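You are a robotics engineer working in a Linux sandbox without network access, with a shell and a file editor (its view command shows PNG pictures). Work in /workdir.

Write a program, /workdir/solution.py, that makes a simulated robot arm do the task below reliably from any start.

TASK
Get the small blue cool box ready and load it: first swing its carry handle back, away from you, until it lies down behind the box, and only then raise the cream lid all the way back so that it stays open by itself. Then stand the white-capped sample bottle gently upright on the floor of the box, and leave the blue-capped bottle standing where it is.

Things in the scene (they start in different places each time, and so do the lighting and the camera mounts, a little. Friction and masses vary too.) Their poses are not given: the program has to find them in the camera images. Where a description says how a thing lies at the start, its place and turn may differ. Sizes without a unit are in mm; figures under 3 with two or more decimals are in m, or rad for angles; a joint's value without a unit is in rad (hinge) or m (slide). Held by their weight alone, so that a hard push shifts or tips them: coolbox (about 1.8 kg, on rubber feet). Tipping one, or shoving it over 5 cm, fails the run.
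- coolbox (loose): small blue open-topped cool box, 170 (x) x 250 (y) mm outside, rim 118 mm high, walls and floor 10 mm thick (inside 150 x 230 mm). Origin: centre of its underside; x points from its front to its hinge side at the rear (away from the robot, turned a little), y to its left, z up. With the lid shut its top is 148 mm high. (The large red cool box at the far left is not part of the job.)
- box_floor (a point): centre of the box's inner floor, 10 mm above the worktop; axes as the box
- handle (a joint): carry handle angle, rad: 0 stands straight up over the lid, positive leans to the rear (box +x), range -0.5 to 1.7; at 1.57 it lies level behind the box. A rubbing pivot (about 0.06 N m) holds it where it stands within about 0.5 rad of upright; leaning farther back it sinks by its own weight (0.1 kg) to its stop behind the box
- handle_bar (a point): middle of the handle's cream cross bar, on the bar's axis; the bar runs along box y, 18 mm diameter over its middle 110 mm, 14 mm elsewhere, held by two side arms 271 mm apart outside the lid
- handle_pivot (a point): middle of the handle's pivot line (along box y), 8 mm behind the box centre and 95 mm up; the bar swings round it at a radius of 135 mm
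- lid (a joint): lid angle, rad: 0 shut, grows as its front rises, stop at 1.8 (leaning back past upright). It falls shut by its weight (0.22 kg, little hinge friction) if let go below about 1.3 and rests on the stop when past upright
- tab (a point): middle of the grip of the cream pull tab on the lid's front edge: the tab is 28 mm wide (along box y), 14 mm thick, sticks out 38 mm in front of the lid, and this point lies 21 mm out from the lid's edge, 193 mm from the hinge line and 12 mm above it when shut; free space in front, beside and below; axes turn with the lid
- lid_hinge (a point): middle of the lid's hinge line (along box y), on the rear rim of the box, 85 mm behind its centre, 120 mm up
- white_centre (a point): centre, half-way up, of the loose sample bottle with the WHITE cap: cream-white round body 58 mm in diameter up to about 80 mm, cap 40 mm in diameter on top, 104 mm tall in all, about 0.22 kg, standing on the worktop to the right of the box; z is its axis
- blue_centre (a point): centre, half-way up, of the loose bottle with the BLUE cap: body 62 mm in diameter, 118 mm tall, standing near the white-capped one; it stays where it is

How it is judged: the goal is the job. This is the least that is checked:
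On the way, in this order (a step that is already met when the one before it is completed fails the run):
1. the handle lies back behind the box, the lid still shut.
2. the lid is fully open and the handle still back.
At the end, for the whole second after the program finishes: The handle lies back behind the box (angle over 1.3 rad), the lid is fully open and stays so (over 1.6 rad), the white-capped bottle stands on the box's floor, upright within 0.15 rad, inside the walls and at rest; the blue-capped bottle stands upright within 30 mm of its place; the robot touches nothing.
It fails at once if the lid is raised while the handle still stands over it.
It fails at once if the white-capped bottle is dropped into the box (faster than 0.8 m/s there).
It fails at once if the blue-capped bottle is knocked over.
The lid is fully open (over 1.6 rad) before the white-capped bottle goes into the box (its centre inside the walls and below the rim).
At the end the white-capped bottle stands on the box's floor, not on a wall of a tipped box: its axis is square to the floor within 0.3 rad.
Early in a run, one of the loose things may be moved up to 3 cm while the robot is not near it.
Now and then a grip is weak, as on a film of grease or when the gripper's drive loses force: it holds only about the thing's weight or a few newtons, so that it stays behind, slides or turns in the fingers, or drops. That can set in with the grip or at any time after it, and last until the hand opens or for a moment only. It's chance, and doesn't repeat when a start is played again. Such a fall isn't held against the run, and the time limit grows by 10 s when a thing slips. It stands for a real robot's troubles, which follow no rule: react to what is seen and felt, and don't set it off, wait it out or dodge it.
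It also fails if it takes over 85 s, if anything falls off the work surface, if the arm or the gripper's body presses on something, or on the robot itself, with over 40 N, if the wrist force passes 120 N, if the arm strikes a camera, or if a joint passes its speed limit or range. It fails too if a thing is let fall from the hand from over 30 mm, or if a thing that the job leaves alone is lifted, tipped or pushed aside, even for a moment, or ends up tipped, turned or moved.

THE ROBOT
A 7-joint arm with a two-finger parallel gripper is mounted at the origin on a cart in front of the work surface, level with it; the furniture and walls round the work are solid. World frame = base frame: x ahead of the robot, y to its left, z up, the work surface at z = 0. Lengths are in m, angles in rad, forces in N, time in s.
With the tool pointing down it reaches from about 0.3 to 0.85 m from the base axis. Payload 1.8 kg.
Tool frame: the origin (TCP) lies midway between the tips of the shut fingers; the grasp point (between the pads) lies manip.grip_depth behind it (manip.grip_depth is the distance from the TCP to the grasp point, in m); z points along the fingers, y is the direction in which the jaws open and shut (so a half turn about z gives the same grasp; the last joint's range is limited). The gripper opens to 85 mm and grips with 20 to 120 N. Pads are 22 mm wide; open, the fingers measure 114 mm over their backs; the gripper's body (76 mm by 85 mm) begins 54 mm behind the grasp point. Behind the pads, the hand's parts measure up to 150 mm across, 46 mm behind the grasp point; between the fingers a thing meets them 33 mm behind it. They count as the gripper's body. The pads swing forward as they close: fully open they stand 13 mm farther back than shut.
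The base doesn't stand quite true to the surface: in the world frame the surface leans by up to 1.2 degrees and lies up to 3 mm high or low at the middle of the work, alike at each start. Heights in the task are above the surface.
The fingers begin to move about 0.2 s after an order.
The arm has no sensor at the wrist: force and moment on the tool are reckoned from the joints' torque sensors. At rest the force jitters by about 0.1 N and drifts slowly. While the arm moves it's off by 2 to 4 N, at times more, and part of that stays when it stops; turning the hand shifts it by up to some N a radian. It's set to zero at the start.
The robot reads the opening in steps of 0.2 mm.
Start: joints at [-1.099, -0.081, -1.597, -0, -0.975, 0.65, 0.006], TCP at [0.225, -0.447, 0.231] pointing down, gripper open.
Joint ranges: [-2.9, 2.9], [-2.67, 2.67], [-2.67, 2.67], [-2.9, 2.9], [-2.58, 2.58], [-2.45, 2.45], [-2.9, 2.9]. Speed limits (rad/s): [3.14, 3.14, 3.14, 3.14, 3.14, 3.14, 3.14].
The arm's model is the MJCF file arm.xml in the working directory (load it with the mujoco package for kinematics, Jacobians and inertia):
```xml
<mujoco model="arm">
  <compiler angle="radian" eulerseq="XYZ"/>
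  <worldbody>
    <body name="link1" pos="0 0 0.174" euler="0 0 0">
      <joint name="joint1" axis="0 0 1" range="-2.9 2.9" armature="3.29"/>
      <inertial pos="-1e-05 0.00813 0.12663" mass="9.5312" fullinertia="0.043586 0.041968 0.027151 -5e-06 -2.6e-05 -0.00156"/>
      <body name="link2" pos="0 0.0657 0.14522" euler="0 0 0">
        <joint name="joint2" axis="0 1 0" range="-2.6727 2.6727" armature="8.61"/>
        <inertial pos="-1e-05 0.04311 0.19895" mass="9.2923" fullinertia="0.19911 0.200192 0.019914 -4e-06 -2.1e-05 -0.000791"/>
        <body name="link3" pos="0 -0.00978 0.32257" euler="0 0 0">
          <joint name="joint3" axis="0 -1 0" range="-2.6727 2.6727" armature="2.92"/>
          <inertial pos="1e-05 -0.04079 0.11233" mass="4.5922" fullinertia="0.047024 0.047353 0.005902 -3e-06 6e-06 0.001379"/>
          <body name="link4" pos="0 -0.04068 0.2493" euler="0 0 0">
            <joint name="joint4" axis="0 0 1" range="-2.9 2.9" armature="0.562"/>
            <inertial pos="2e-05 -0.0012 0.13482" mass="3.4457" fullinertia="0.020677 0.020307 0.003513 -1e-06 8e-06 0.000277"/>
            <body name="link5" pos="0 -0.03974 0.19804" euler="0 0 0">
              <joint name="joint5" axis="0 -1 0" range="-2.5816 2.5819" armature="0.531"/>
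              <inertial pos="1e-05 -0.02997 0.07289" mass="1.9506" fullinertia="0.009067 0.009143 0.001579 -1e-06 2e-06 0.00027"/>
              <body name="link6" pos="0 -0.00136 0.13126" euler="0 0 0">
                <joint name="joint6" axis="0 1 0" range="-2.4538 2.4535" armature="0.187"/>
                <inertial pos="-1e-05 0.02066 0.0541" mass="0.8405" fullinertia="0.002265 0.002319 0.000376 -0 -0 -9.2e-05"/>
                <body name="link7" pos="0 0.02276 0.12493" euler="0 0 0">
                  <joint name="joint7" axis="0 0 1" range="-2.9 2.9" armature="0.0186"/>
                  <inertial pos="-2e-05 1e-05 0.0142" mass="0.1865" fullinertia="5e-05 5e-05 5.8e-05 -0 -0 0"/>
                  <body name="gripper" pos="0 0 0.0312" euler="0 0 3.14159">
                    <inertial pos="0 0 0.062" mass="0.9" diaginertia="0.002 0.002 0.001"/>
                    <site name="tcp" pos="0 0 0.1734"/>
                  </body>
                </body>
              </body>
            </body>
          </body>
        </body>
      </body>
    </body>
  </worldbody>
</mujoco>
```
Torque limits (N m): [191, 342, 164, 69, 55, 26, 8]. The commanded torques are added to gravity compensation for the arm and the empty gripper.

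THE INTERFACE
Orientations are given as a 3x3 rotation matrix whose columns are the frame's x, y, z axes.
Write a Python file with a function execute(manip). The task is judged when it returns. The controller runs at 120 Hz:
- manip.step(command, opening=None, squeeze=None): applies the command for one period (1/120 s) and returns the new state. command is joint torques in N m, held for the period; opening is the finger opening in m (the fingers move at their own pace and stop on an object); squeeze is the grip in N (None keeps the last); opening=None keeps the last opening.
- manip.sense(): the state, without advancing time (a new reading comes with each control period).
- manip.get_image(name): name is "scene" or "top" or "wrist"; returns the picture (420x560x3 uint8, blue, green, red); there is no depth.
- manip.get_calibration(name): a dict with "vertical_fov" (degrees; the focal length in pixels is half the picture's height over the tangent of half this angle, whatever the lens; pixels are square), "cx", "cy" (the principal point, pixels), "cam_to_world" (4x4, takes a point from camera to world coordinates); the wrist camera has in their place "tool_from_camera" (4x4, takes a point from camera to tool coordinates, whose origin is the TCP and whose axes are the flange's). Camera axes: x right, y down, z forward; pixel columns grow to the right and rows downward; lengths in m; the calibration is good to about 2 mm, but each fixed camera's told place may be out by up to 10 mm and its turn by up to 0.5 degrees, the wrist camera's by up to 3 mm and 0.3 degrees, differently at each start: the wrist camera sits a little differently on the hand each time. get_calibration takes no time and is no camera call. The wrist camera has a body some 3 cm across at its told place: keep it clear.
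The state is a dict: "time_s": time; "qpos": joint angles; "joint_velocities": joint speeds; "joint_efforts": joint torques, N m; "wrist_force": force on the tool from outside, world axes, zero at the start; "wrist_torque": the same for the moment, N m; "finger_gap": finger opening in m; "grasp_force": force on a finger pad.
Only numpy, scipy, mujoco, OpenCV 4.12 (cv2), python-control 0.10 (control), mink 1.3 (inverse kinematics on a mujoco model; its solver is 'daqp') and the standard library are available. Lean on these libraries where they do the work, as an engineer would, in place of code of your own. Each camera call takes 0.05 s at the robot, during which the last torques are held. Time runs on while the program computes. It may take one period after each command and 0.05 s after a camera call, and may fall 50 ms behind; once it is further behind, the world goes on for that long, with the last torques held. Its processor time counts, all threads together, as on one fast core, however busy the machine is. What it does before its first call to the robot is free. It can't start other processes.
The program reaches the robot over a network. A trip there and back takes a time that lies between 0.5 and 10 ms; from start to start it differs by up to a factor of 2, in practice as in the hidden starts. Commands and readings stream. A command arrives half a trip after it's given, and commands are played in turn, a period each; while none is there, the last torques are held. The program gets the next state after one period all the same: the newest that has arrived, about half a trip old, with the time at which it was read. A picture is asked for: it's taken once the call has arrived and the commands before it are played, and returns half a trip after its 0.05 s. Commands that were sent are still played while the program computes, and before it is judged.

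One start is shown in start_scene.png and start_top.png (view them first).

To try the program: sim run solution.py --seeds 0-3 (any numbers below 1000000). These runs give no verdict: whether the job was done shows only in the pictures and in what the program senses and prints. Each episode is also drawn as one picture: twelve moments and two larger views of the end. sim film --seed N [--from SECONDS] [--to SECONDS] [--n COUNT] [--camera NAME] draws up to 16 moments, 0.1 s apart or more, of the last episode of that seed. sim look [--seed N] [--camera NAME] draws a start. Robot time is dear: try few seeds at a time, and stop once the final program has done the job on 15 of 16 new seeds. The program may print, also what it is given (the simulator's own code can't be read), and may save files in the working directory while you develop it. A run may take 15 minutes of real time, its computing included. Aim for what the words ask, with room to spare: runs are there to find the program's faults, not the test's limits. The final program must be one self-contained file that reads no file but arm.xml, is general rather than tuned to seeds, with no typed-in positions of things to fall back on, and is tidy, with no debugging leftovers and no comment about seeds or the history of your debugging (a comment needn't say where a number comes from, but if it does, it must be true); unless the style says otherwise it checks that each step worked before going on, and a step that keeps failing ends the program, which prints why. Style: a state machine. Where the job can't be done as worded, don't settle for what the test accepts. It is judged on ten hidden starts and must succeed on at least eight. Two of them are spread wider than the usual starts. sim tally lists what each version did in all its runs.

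View /workdir/start_scene.png

View /workdir/start_top.png

```bash
cd /workdir; ls -la; cat arm.xml | head -5; sim --help; nproc; python -V
```

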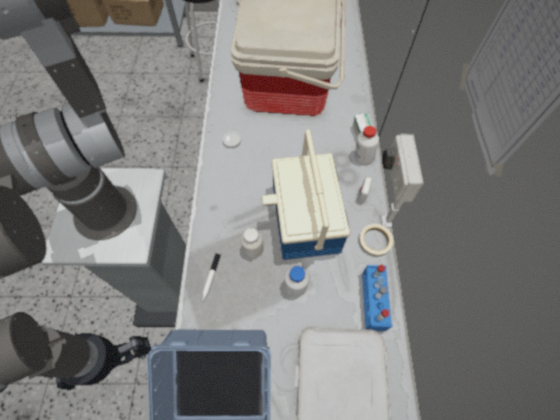

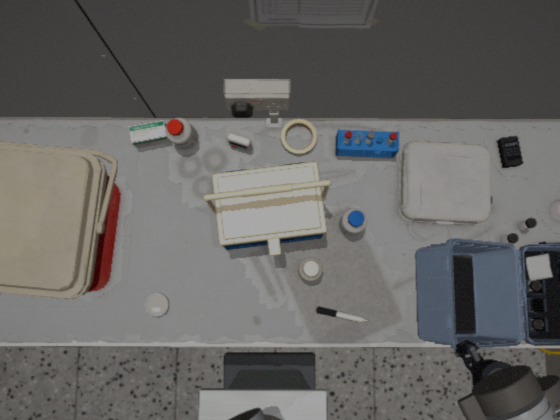

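```text
total 664
drwxr-xr-x  3 agent agent   4096 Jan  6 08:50 .
drwxr-xr-x 23 root  root    4096 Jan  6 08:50 ..
-rw-r--r--  1 agent agent   2429 Jan  1  1970 arm.xml
drwxr-xr-x  2 agent agent   4096 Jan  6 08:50 pics
-rw-r--r--  1 agent agent 342486 Jan  1  1970 start_scene.png
-rw-r--r--  1 agent agent 319073 Jan  1  1970 start_top.png
<mujoco model="arm">
  <compiler angle="radian" eulerseq="XYZ"/>
  <worldbody>
    <body name="link1" pos="0 0 0.174" euler="0 0 0">
      <joint name="joint1" axis="0 0 1" range="-2.9 2.9" armature="3.29"/>
usage: sim [-h] {run,look,film,tally} ...

positional arguments:
  {run,look,film,tally}

options:
  -h, --help            show this help message and exit
4
Python 3.13.15
```

```bash
cd /workdir; sim run --help; sim look --help; sim film --help; sim tally --help; ls pics; python -c "
import cv2
for n in ['scene','top']:
    im=cv2.imread(f'start_{n}.png'); print(im.shape)
    cv2.imwrite(f'/tmp/{n}.png',cv2.resize(im[80:360,140:420],None,fx=4,fy=4,interpolation=cv2.INTER_CUBIC))
"; pip list 2>/dev/null
```

View /tmp/scene.png

View /tmp/top.png

```text
usage: sim run [-h] [--seeds SEEDS] [--film] program

positional arguments:
  program

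options:
  -h, --help     show this help message and exit
  --seeds SEEDS
  --film
usage: sim look [-h] [--seed SEED] [--camera CAMERA]

options:
  -h, --help       show this help message and exit
  --seed SEED
  --camera CAMERA
usage: sim film [-h] [--seed SEED] [--from START] [--to STOP] [--n N]
                [--camera CAMERA]

options:
  -h, --help       show this help message and exit
  --seed SEED
  --from START
  --to STOP
  --n N
  --camera CAMERA
usage: sim tally [-h] [program]

positional arguments:
  program

options:
  -h, --help  show this help message and exit
(420, 560, 3)
(420, 560, 3)
```

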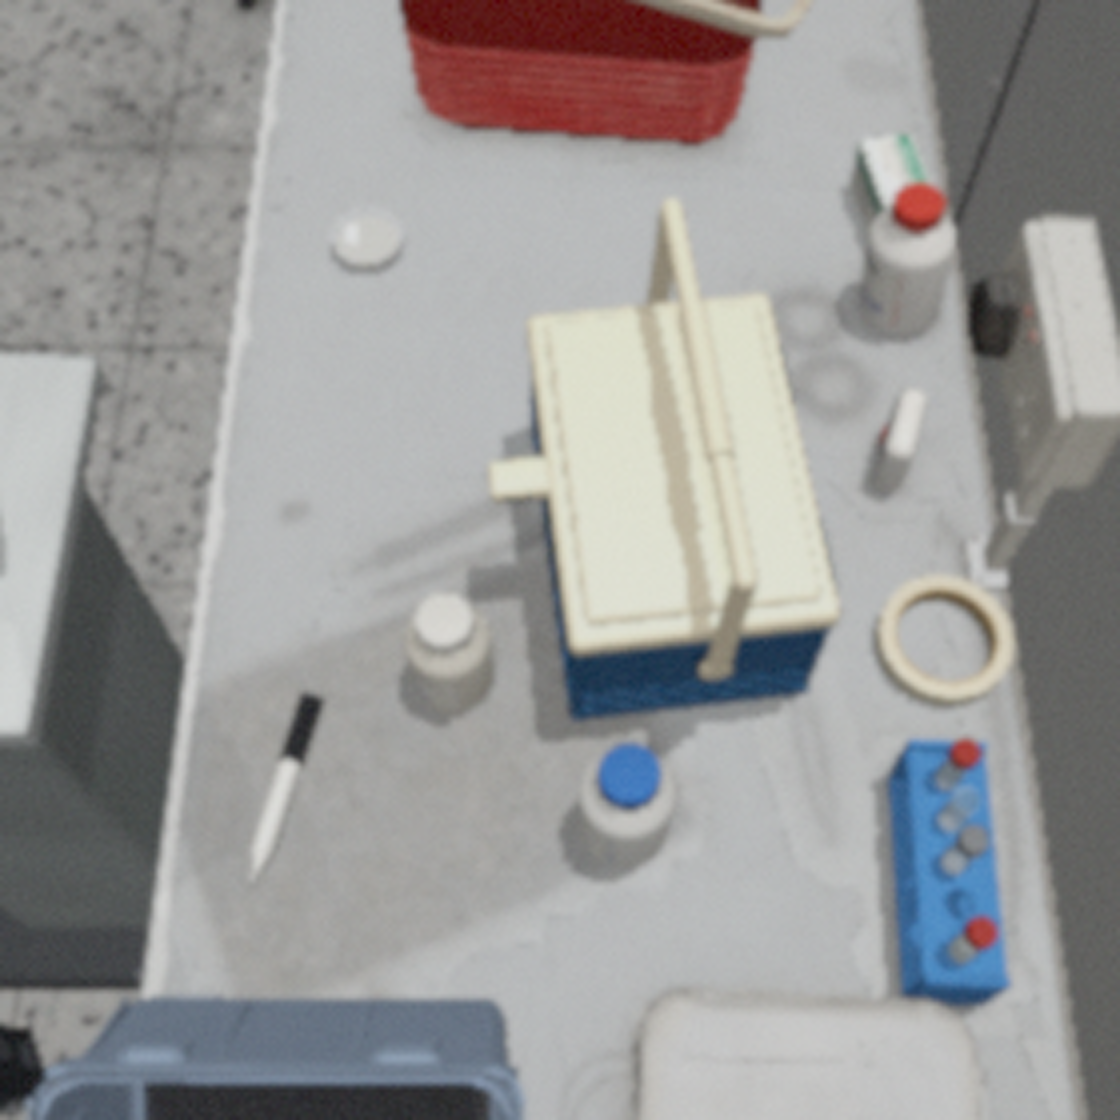

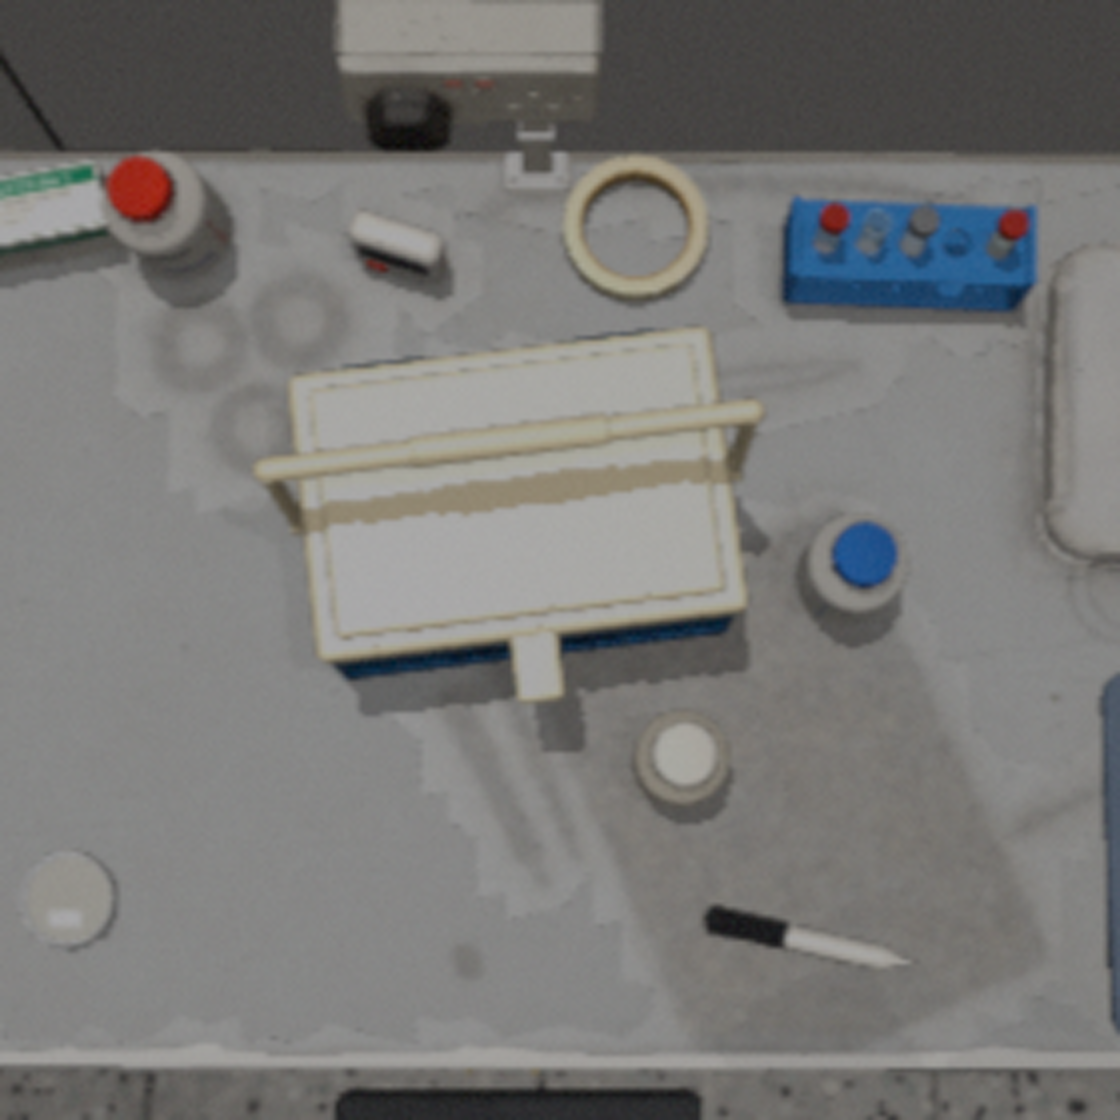

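```bash
cd /workdir; time sim look --seed 1; sim look --seed 1 --camera wrist; sim look --seed 2 --camera top; ls -la pics
```

```text
picture: /workdir/pics/look_1.png
picture: /workdir/pics/look_2.png
picture: /workdir/pics/look_3.png
total 996
drwxr-xr-x 2 agent agent   4096 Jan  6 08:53 .
drwxr-xr-x 3 agent agent   4096 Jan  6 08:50 ..
-rw-r--r-- 1 agent agent 343950 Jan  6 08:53 look_1.png
-rw-r--r-- 1 agent agent 339979 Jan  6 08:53 look_2.png
-rw-r--r-- 1 agent agent 323529 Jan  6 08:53 look_3.png

real	0m4.096s
user	0m0.025s
sys	0m0.004s
```

```bash
cd /workdir; for s in 3 4 5 6 7 8 9 10 11 12 13 14; do sim look --seed $s --camera top; done; python -c "
import cv2,numpy as np
ims=[cv2.imread(f'pics/look_{i}.png') for i in range(1,16)]
print(ims[0].shape)
cv2.imwrite('/tmp/a.png',np.hstack(ims[:3]))
c=[cv2.resize(i[90:360,130:450],None,fx=1.5,fy=1.5,interpolation=cv2.INTER_CUBIC) for i in ims[3:]]
cv2.imwrite('/tmp/b.png',np.vstack([np.hstack(c[i*4:i*4+4]) for i in range(3)]))
"
```

View /tmp/a.png

View /tmp/b.png

```text
picture: /workdir/pics/look_4.png
picture: /workdir/pics/look_5.png
picture: /workdir/pics/look_6.png
picture: /workdir/pics/look_7.png
picture: /workdir/pics/look_8.png
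picture: /workdir/pics/look_9.png
picture: /workdir/pics/look_10.png
picture: /workdir/pics/look_11.png
picture: /workdir/pics/look_12.png
picture: /workdir/pics/look_13.png
picture: /workdir/pics/look_14.png
picture: /workdir/pics/look_15.png
(420, 560, 3)
```

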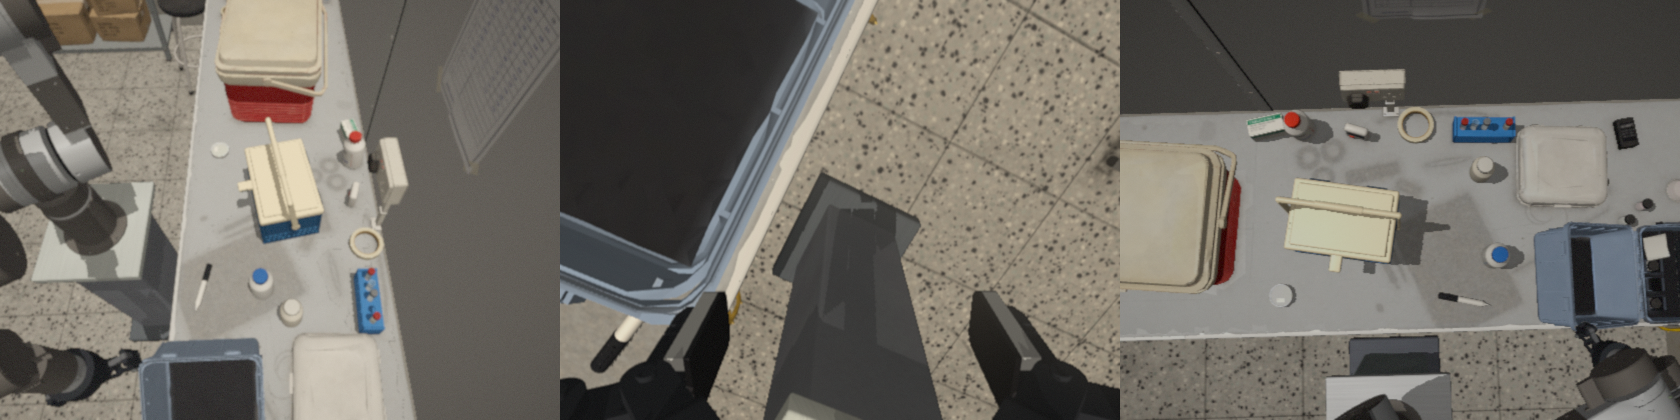

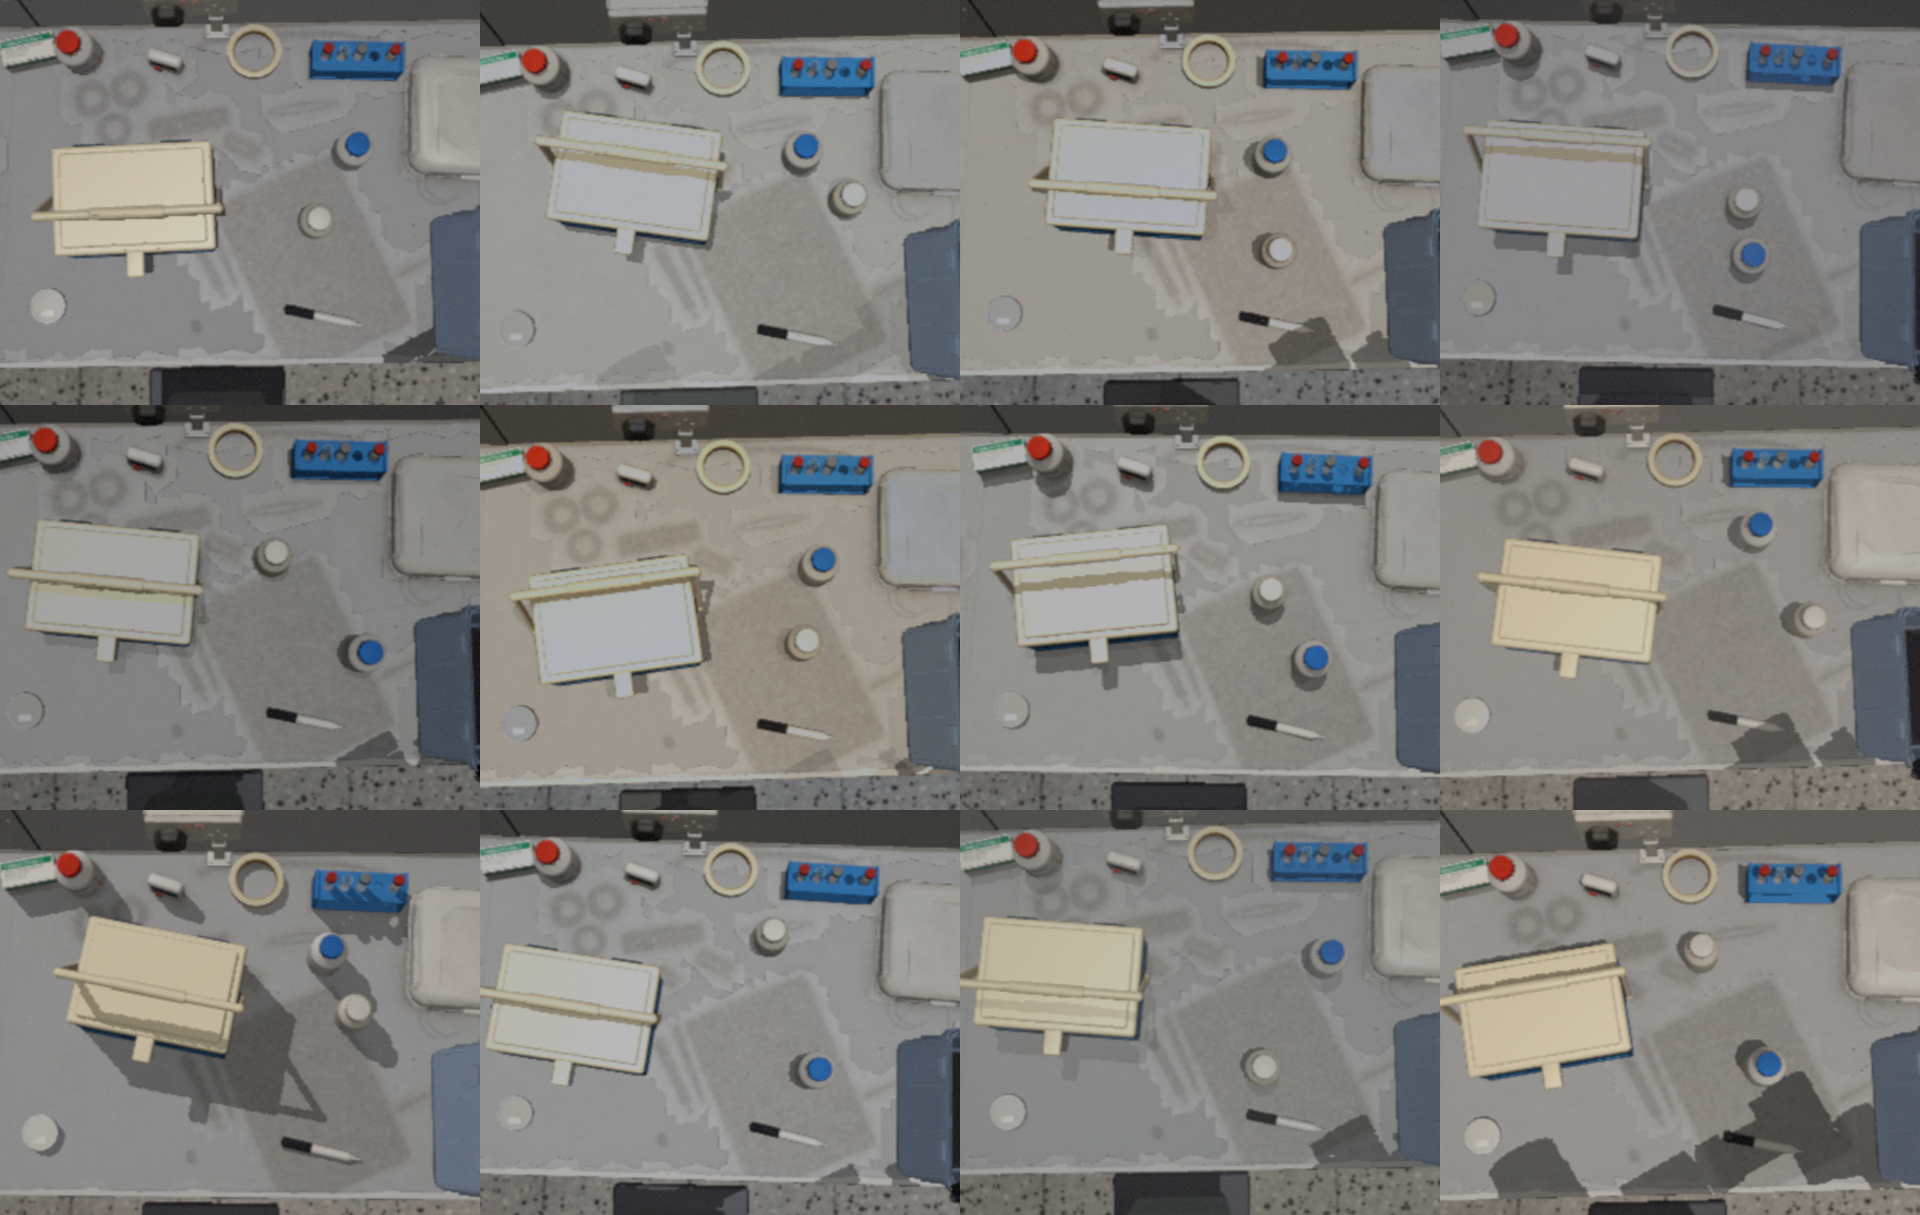

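```bash
mkdir -p /workdir/dev/data; cd /workdir; cat > dev/probe0.py <<'E'
import numpy as np, cv2, pickle, time, os
def execute(manip):
    print([a for a in dir(manip) if not a.startswith('_')], manip.grip_depth)
    s=manip.sense(); print(s)
    cal={n:manip.get_calibration(n) for n in ['scene','top','wrist']}
    np.set_printoptions(precision=4,suppress=True)
    print(cal)
    ims={}
    for n in cal:
        ims[n]=manip.get_image(n); print(manip.sense()['time_s'])
    for i in range(12):
        s=manip.step(np.zeros(7)); print(s['time_s'],s['qpos'],s['joint_velocities'])
    print(s)
    k=len(os.listdir('dev/data'))
    pickle.dump((cal,ims),open(f'dev/data/p0_{k}.pkl','wb'))
E
time sim run dev/probe0.py --seeds 0; ls dev/data pics
```

```text
seed 0: ran (1.55 s)
  peaks (forces smoothed over 0.04 s; joint_speed as a share of its limit): {'wrist_N': 1.63, 'joint_speed': 0.03}
  printed:
    ['IKError', 'get_calibration', 'get_image', 'grip_depth', 'sense', 'step'] 0.0187
    {'time_s': 0.0, 'qpos': array([-1.09893680e+00, -7.54606298e-02, -1.61020666e+00,  1.38136541e-03,
           -9.77296229e-01,  6.50394499e-01,  6.20196643e-03]), 'joint_velocities': array([-7.65399795e-04, -3.17443656e-04, -6.31071823e-04, -2.54105864e-05,
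            3.60145275e-04,  1.17313237e-03,  1.16502434e-04]), 'joint_efforts': array([ 3.74436958e-01, -3.30213101e+01,  3.79380489e+01, -1.68197599e+00,
            2.00528386e+00,  9.98027203e-02,  1.95058690e-02]), 'wrist_force': array([0., 0., 0.]), 'wrist_torque': array([-0.00186037, -0.00120336, -0.00279829]), 'grasp_force': 0.0, 'finger_gap': 0.08543999999999999}
    {'scene': {'vertical_fov': 58.9173361356444, 'cx': 285.1068918479318, 'cy': 207.13155872921308, 'cam_to_world': array([[ 0.9997, -0.0245, -0.0098,  0.538 ],
           [-0.0167, -0.8749,  0.4841, -0.53  ],
           [-0.0204, -0.4837, -0.875 ,  1.0068],
           [ 0.    ,  0.    ,  0.    ,  1.    ]])}, 'top': {'vertical_fov': 40.75231428651218, 'cx': 282.02161999228, 'cy': 216.6698849194717, 'cam_to_world': array([[-0.0002, -0.993 ,  0.1179,  0.4058],
           [-0.9999, -0.0016, -0.0153, -0.0122],
           [ 0.0153, -0.1178, -0.9929,  1.4608],
           [ 0.    ,  0.    ,  0.    ,  1.    ]])}, 'wrist': {'vertical_fov': 52.862977379127855, 'cx': 280.6519925687631, 'cy': 204.08948922729104, 'tool_from_camera': array([[ 0.    , -0.9461, -0.324 ,  0.0833],
           [ 1.    , -0.0002,  0.0006, -0.0062],
           [-0.0006, -0.324 ,  0.9461, -0.1417],
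           [ 0.    ,  0.    ,  0.    ,  1.    ]])}}
    0.05
    0.1
    0.15
    0.1583 [-1.0989 -0.0757 -1.6098  0.0013 -0.9772  0.6503  0.0062] [-0.     -0.0002  0.0002  0.0006  0.0003  0.0005  0.0004]
    0.1667 [-1.0989 -0.0757 -1.6099  0.0013 -0.9772  0.6503  0.0062] [-0.0001  0.0002 -0.      0.0004  0.     -0.0005  0.0001]
    0.175 [-1.0989 -0.0757 -1.6099  0.0013 -0.9772  0.6503  0.0062] [ 0.0005 -0.0006 -0.0004  0.0002 -0.0005 -0.      0.0004]
    0.1833 [-1.0989 -0.0757 -1.6099  0.0013 -0.9772  0.6503  0.0062] [-0.0001  0.0003  0.0004 -0.0003 -0.0001 -0.0002  0.0003]
    0.1917 [-1.0989 -0.0757 -1.6099  0.0013 -0.9772  0.6503  0.0062] [ 0.0002  0.0004  0.0001 -0.0007 -0.0002  0.0008 -0.0003]
    0.2 [-1.0989 -0.0757 -1.6098  0.0013 -0.9772  0.6503  0.0062] [ 0.0001  0.0011 -0.0001  0.0001 -0.0001 -0.     -0.0003]
    0.2083 [-1.0989 -0.0757 -1.6098  0.0013 -0.9772  0.6503  0.0062] [ 0.0002  0.0001 -0.0002 -0.0004 -0.     -0.      0.0006]
    0.2167 [-1.0989 -0.0757 -1.6097  0.0013 -0.9771  0.6503  0.0062] [ 0.0002  0.0009 -0.0004  0.0002 -0.0002  0.0005  0.0001]
    0.225 [-1.0989 -0.0758 -1.6097  0.0013 -0.9771  0.6503  0.0062] [ 0.0003  0.0008  0.0004 -0.0001 -0.      0.0006 -0.0003]
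    0.2333 [-1.0989 -0.0758 -1.6096  0.0013 -0.9771  0.6503  0.0062] [-0.0003 -0.0004  0.0003  0.0001 -0.0005 -0.0001  0.0007]
    0.2417 [-1.0989 -0.0758 -1.6096  0.0013 -0.9771  0.6503  0.0062] [ 0.0001  0.0001  0.      0.0005 -0.0005 -0.0001  0.    ]
    0.25 [-1.0989 -0.0759 -1.6096  0.0013 -0.9771  0.6503  0.0062] [-0.0002 -0.0006 -0.0001  0.0001 -0.0001 -0.0006  0.0001]
    {'time_s': 0.25, 'qpos': array([-1.0989, -0.0759, -1.6096,  0.0013, -0.9771,  0.6503,  0.0062]), 'joint_velocities': array([-0.0002, -0.0006, -0.0001,  0.0001, -0.0001, -0.0006,  0.0001]), 'joint_efforts': array([  0.5784, -33.7409,  37.2714,  -1.5358,   2.0907,   0.1947,
            -0.0016]), 'wrist_force': array([-0.0659, -0.7133,  0.3357]), 'wrist_torque': array([-0.0898,  0.041 , -0.0172]), 'grasp_force': 0.0, 'finger_gap': 0.08543999999999999}
seed 0 drawn, picture: /workdir/pics/film_1_0.png
1 run
dev/data:
p0_0.pkl

pics:
film_1_0.png
look_1.png
look_10.png
look_11.png
look_12.png
look_13.png
look_14.png
look_15.png
look_2.png
look_3.png
look_4.png
look_5.png
look_6.png
look_7.png
look_8.png
look_9.png

real	0m6.655s
user	0m0.021s
sys	0m0.007s
```

View /workdir/pics/film_1_0.png

```bash
cd /workdir; cat > /tmp/t.py <<'E'
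import pickle,numpy as np,cv2,mujoco
np.set_printoptions(precision=4,suppress=True)
cal,ims=pickle.load(open('dev/data/p0_0.pkl','rb'))
print(np.abs(ims['top'].astype(int)-cv2.imread('start_top.png')).mean())
def ray(n,u,v):
    c=cal[n];f=210/np.tan(np.radians(c['vertical_fov'])/2);T=np.array(c['cam_to_world'])
    d=T[:3,:3]@np.array([(u-c['cx'])/f,(v-c['cy'])/f,1]);return T[:3,3],d/np.linalg.norm(d)
def tri(a,b):
    A=0;B=0
    for n,p in(('scene',a),('top',b)):
        o,d=ray(n,*p);P=np.eye(3)-np.outer(d,d);A=A+P;B=B+P@o
    x=np.linalg.solve(A,B);o,d=ray('top',*b);return x,np.linalg.norm(np.cross(x-o,d))
z=lambda u,v:(140+(u+.5)/4-.5,80+(v+.5)/4-.5)
for nm,a,b in [('lidFL',z(528,318),z(320,660)),('lidRL',z(768,295),z(290,378)),('lidFR',z(572,650),z(746,606)),('lidRR',z(838,612),z(709,327)),('white',z(443,620),z(685,754)),('blue',z(630,775),z(865,553)),('red',z(920,205),z(138,187)),('devtopR',z(1060,417),z(598,55)),('devtopL',z(1025,222),z(338,55)),('eraser',z(905,422),z(397,240)),('tape',z(947,637),z(636,226)),('case',(268,348),(452,241)),('case2',(152,348),(447,343)),('tube',z(965,753),z(834,217))]:
    print(nm,*tri(a,b))
m=mujoco.MjModel.from_xml_path('arm.xml');d=mujoco.MjData(m);d.qpos[:]=[-1.099,-0.081,-1.597,0,-0.975,0.65,0.006];mujoco.mj_forward(m,d)
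print(d.site_xpos,d.site_xmat.reshape(3,3),d.xpos)
E
python /tmp/t.py
```

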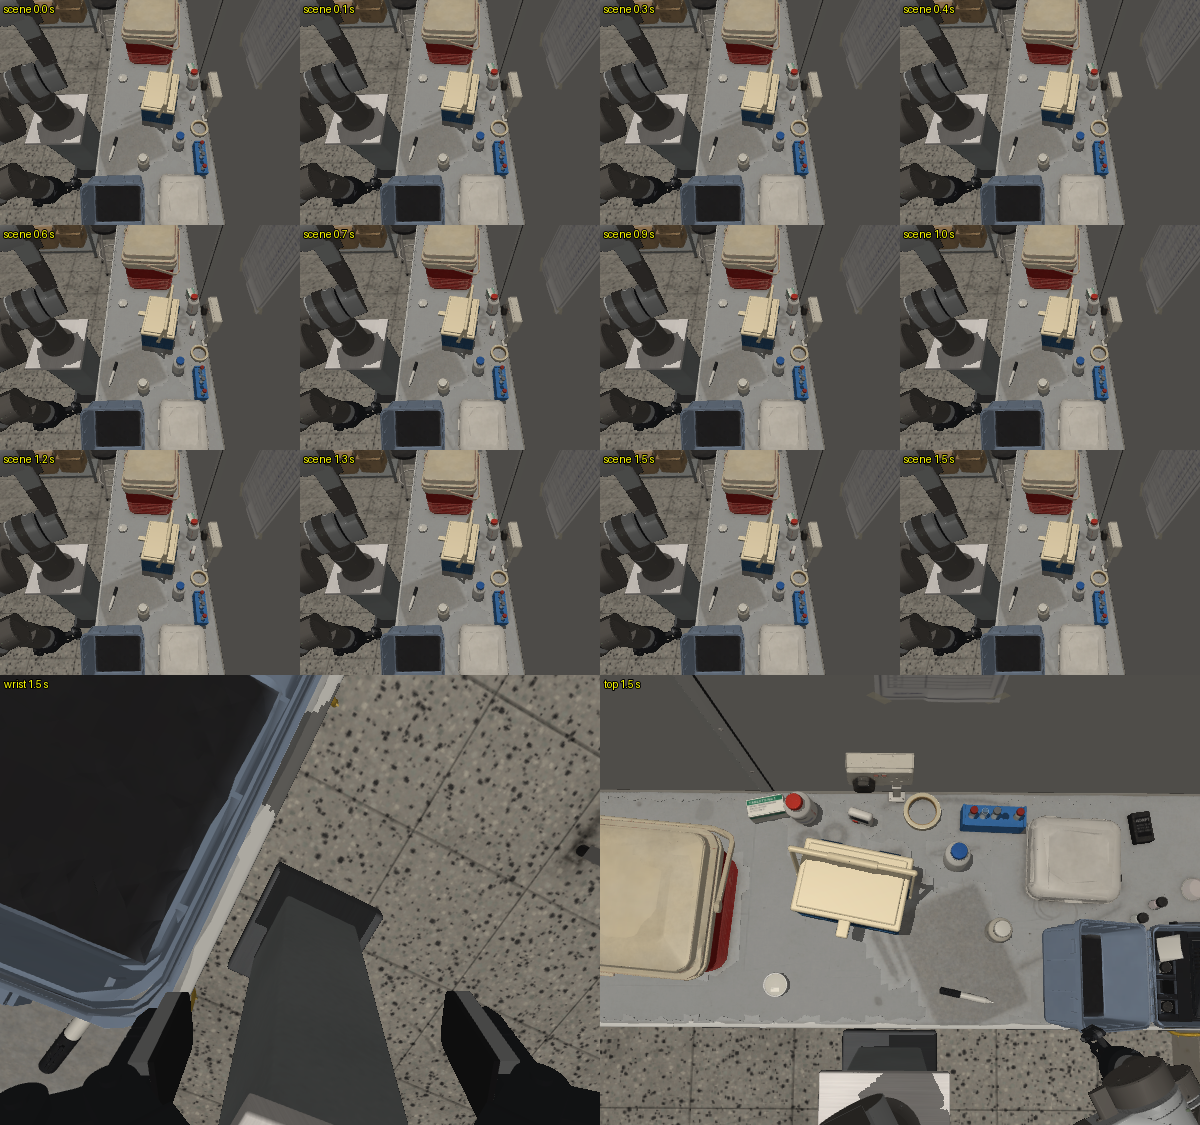

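```text
16.105412414965986
lidFL [0.4945 0.1133 0.1339] 0.002599919886641073
lidRL [0.6674 0.1349 0.1242] 0.00048823974288572067
lidFR [ 0.5253 -0.1395  0.1156] 0.005613323346445739
lidRR [ 0.6979 -0.1177  0.1155] 0.0027883914183251535
white [ 0.4378 -0.1045  0.0913] 0.005725543645691756
blue [ 0.5608 -0.2154  0.087 ] 0.005494557919788064
red [0.7924 0.2319 0.1048] 0.0027156421089451275
devtopR [ 0.8252 -0.0469  0.2368] 0.0036977973014387286
devtopL [0.8232 0.0975 0.2455] 0.001984880950276758
eraser [0.7754 0.077  0.0362] 0.000805747060553744
tape [ 0.7981 -0.0795 -0.0172] 0.0005108423461397611
case [ 0.4947 -0.4124  0.208 ] 0.006056397269206528
case2 [ 0.2635 -0.4019  0.2021] 0.0151721456190835
tube [ 0.7789 -0.2007  0.0698] 0.0027803720076471474
[[ 0.2246 -0.447   0.2313]] [[ 0.4491 -0.8935  0.0003]
 [-0.8935 -0.4491 -0.0005]
 [ 0.0006 -0.     -1.    ]] [[ 0.      0.      0.    ]
 [ 0.      0.      0.174 ]
 [ 0.0585  0.0299  0.3192]
 [ 0.0379  0.0487  0.6407]
 [ 0.1148 -0.1916  0.6544]
 [ 0.1693 -0.3858  0.6652]
 [ 0.2042 -0.4572  0.5608]
 [ 0.2245 -0.4469  0.4359]
 [ 0.2246 -0.4469  0.4047]]
```

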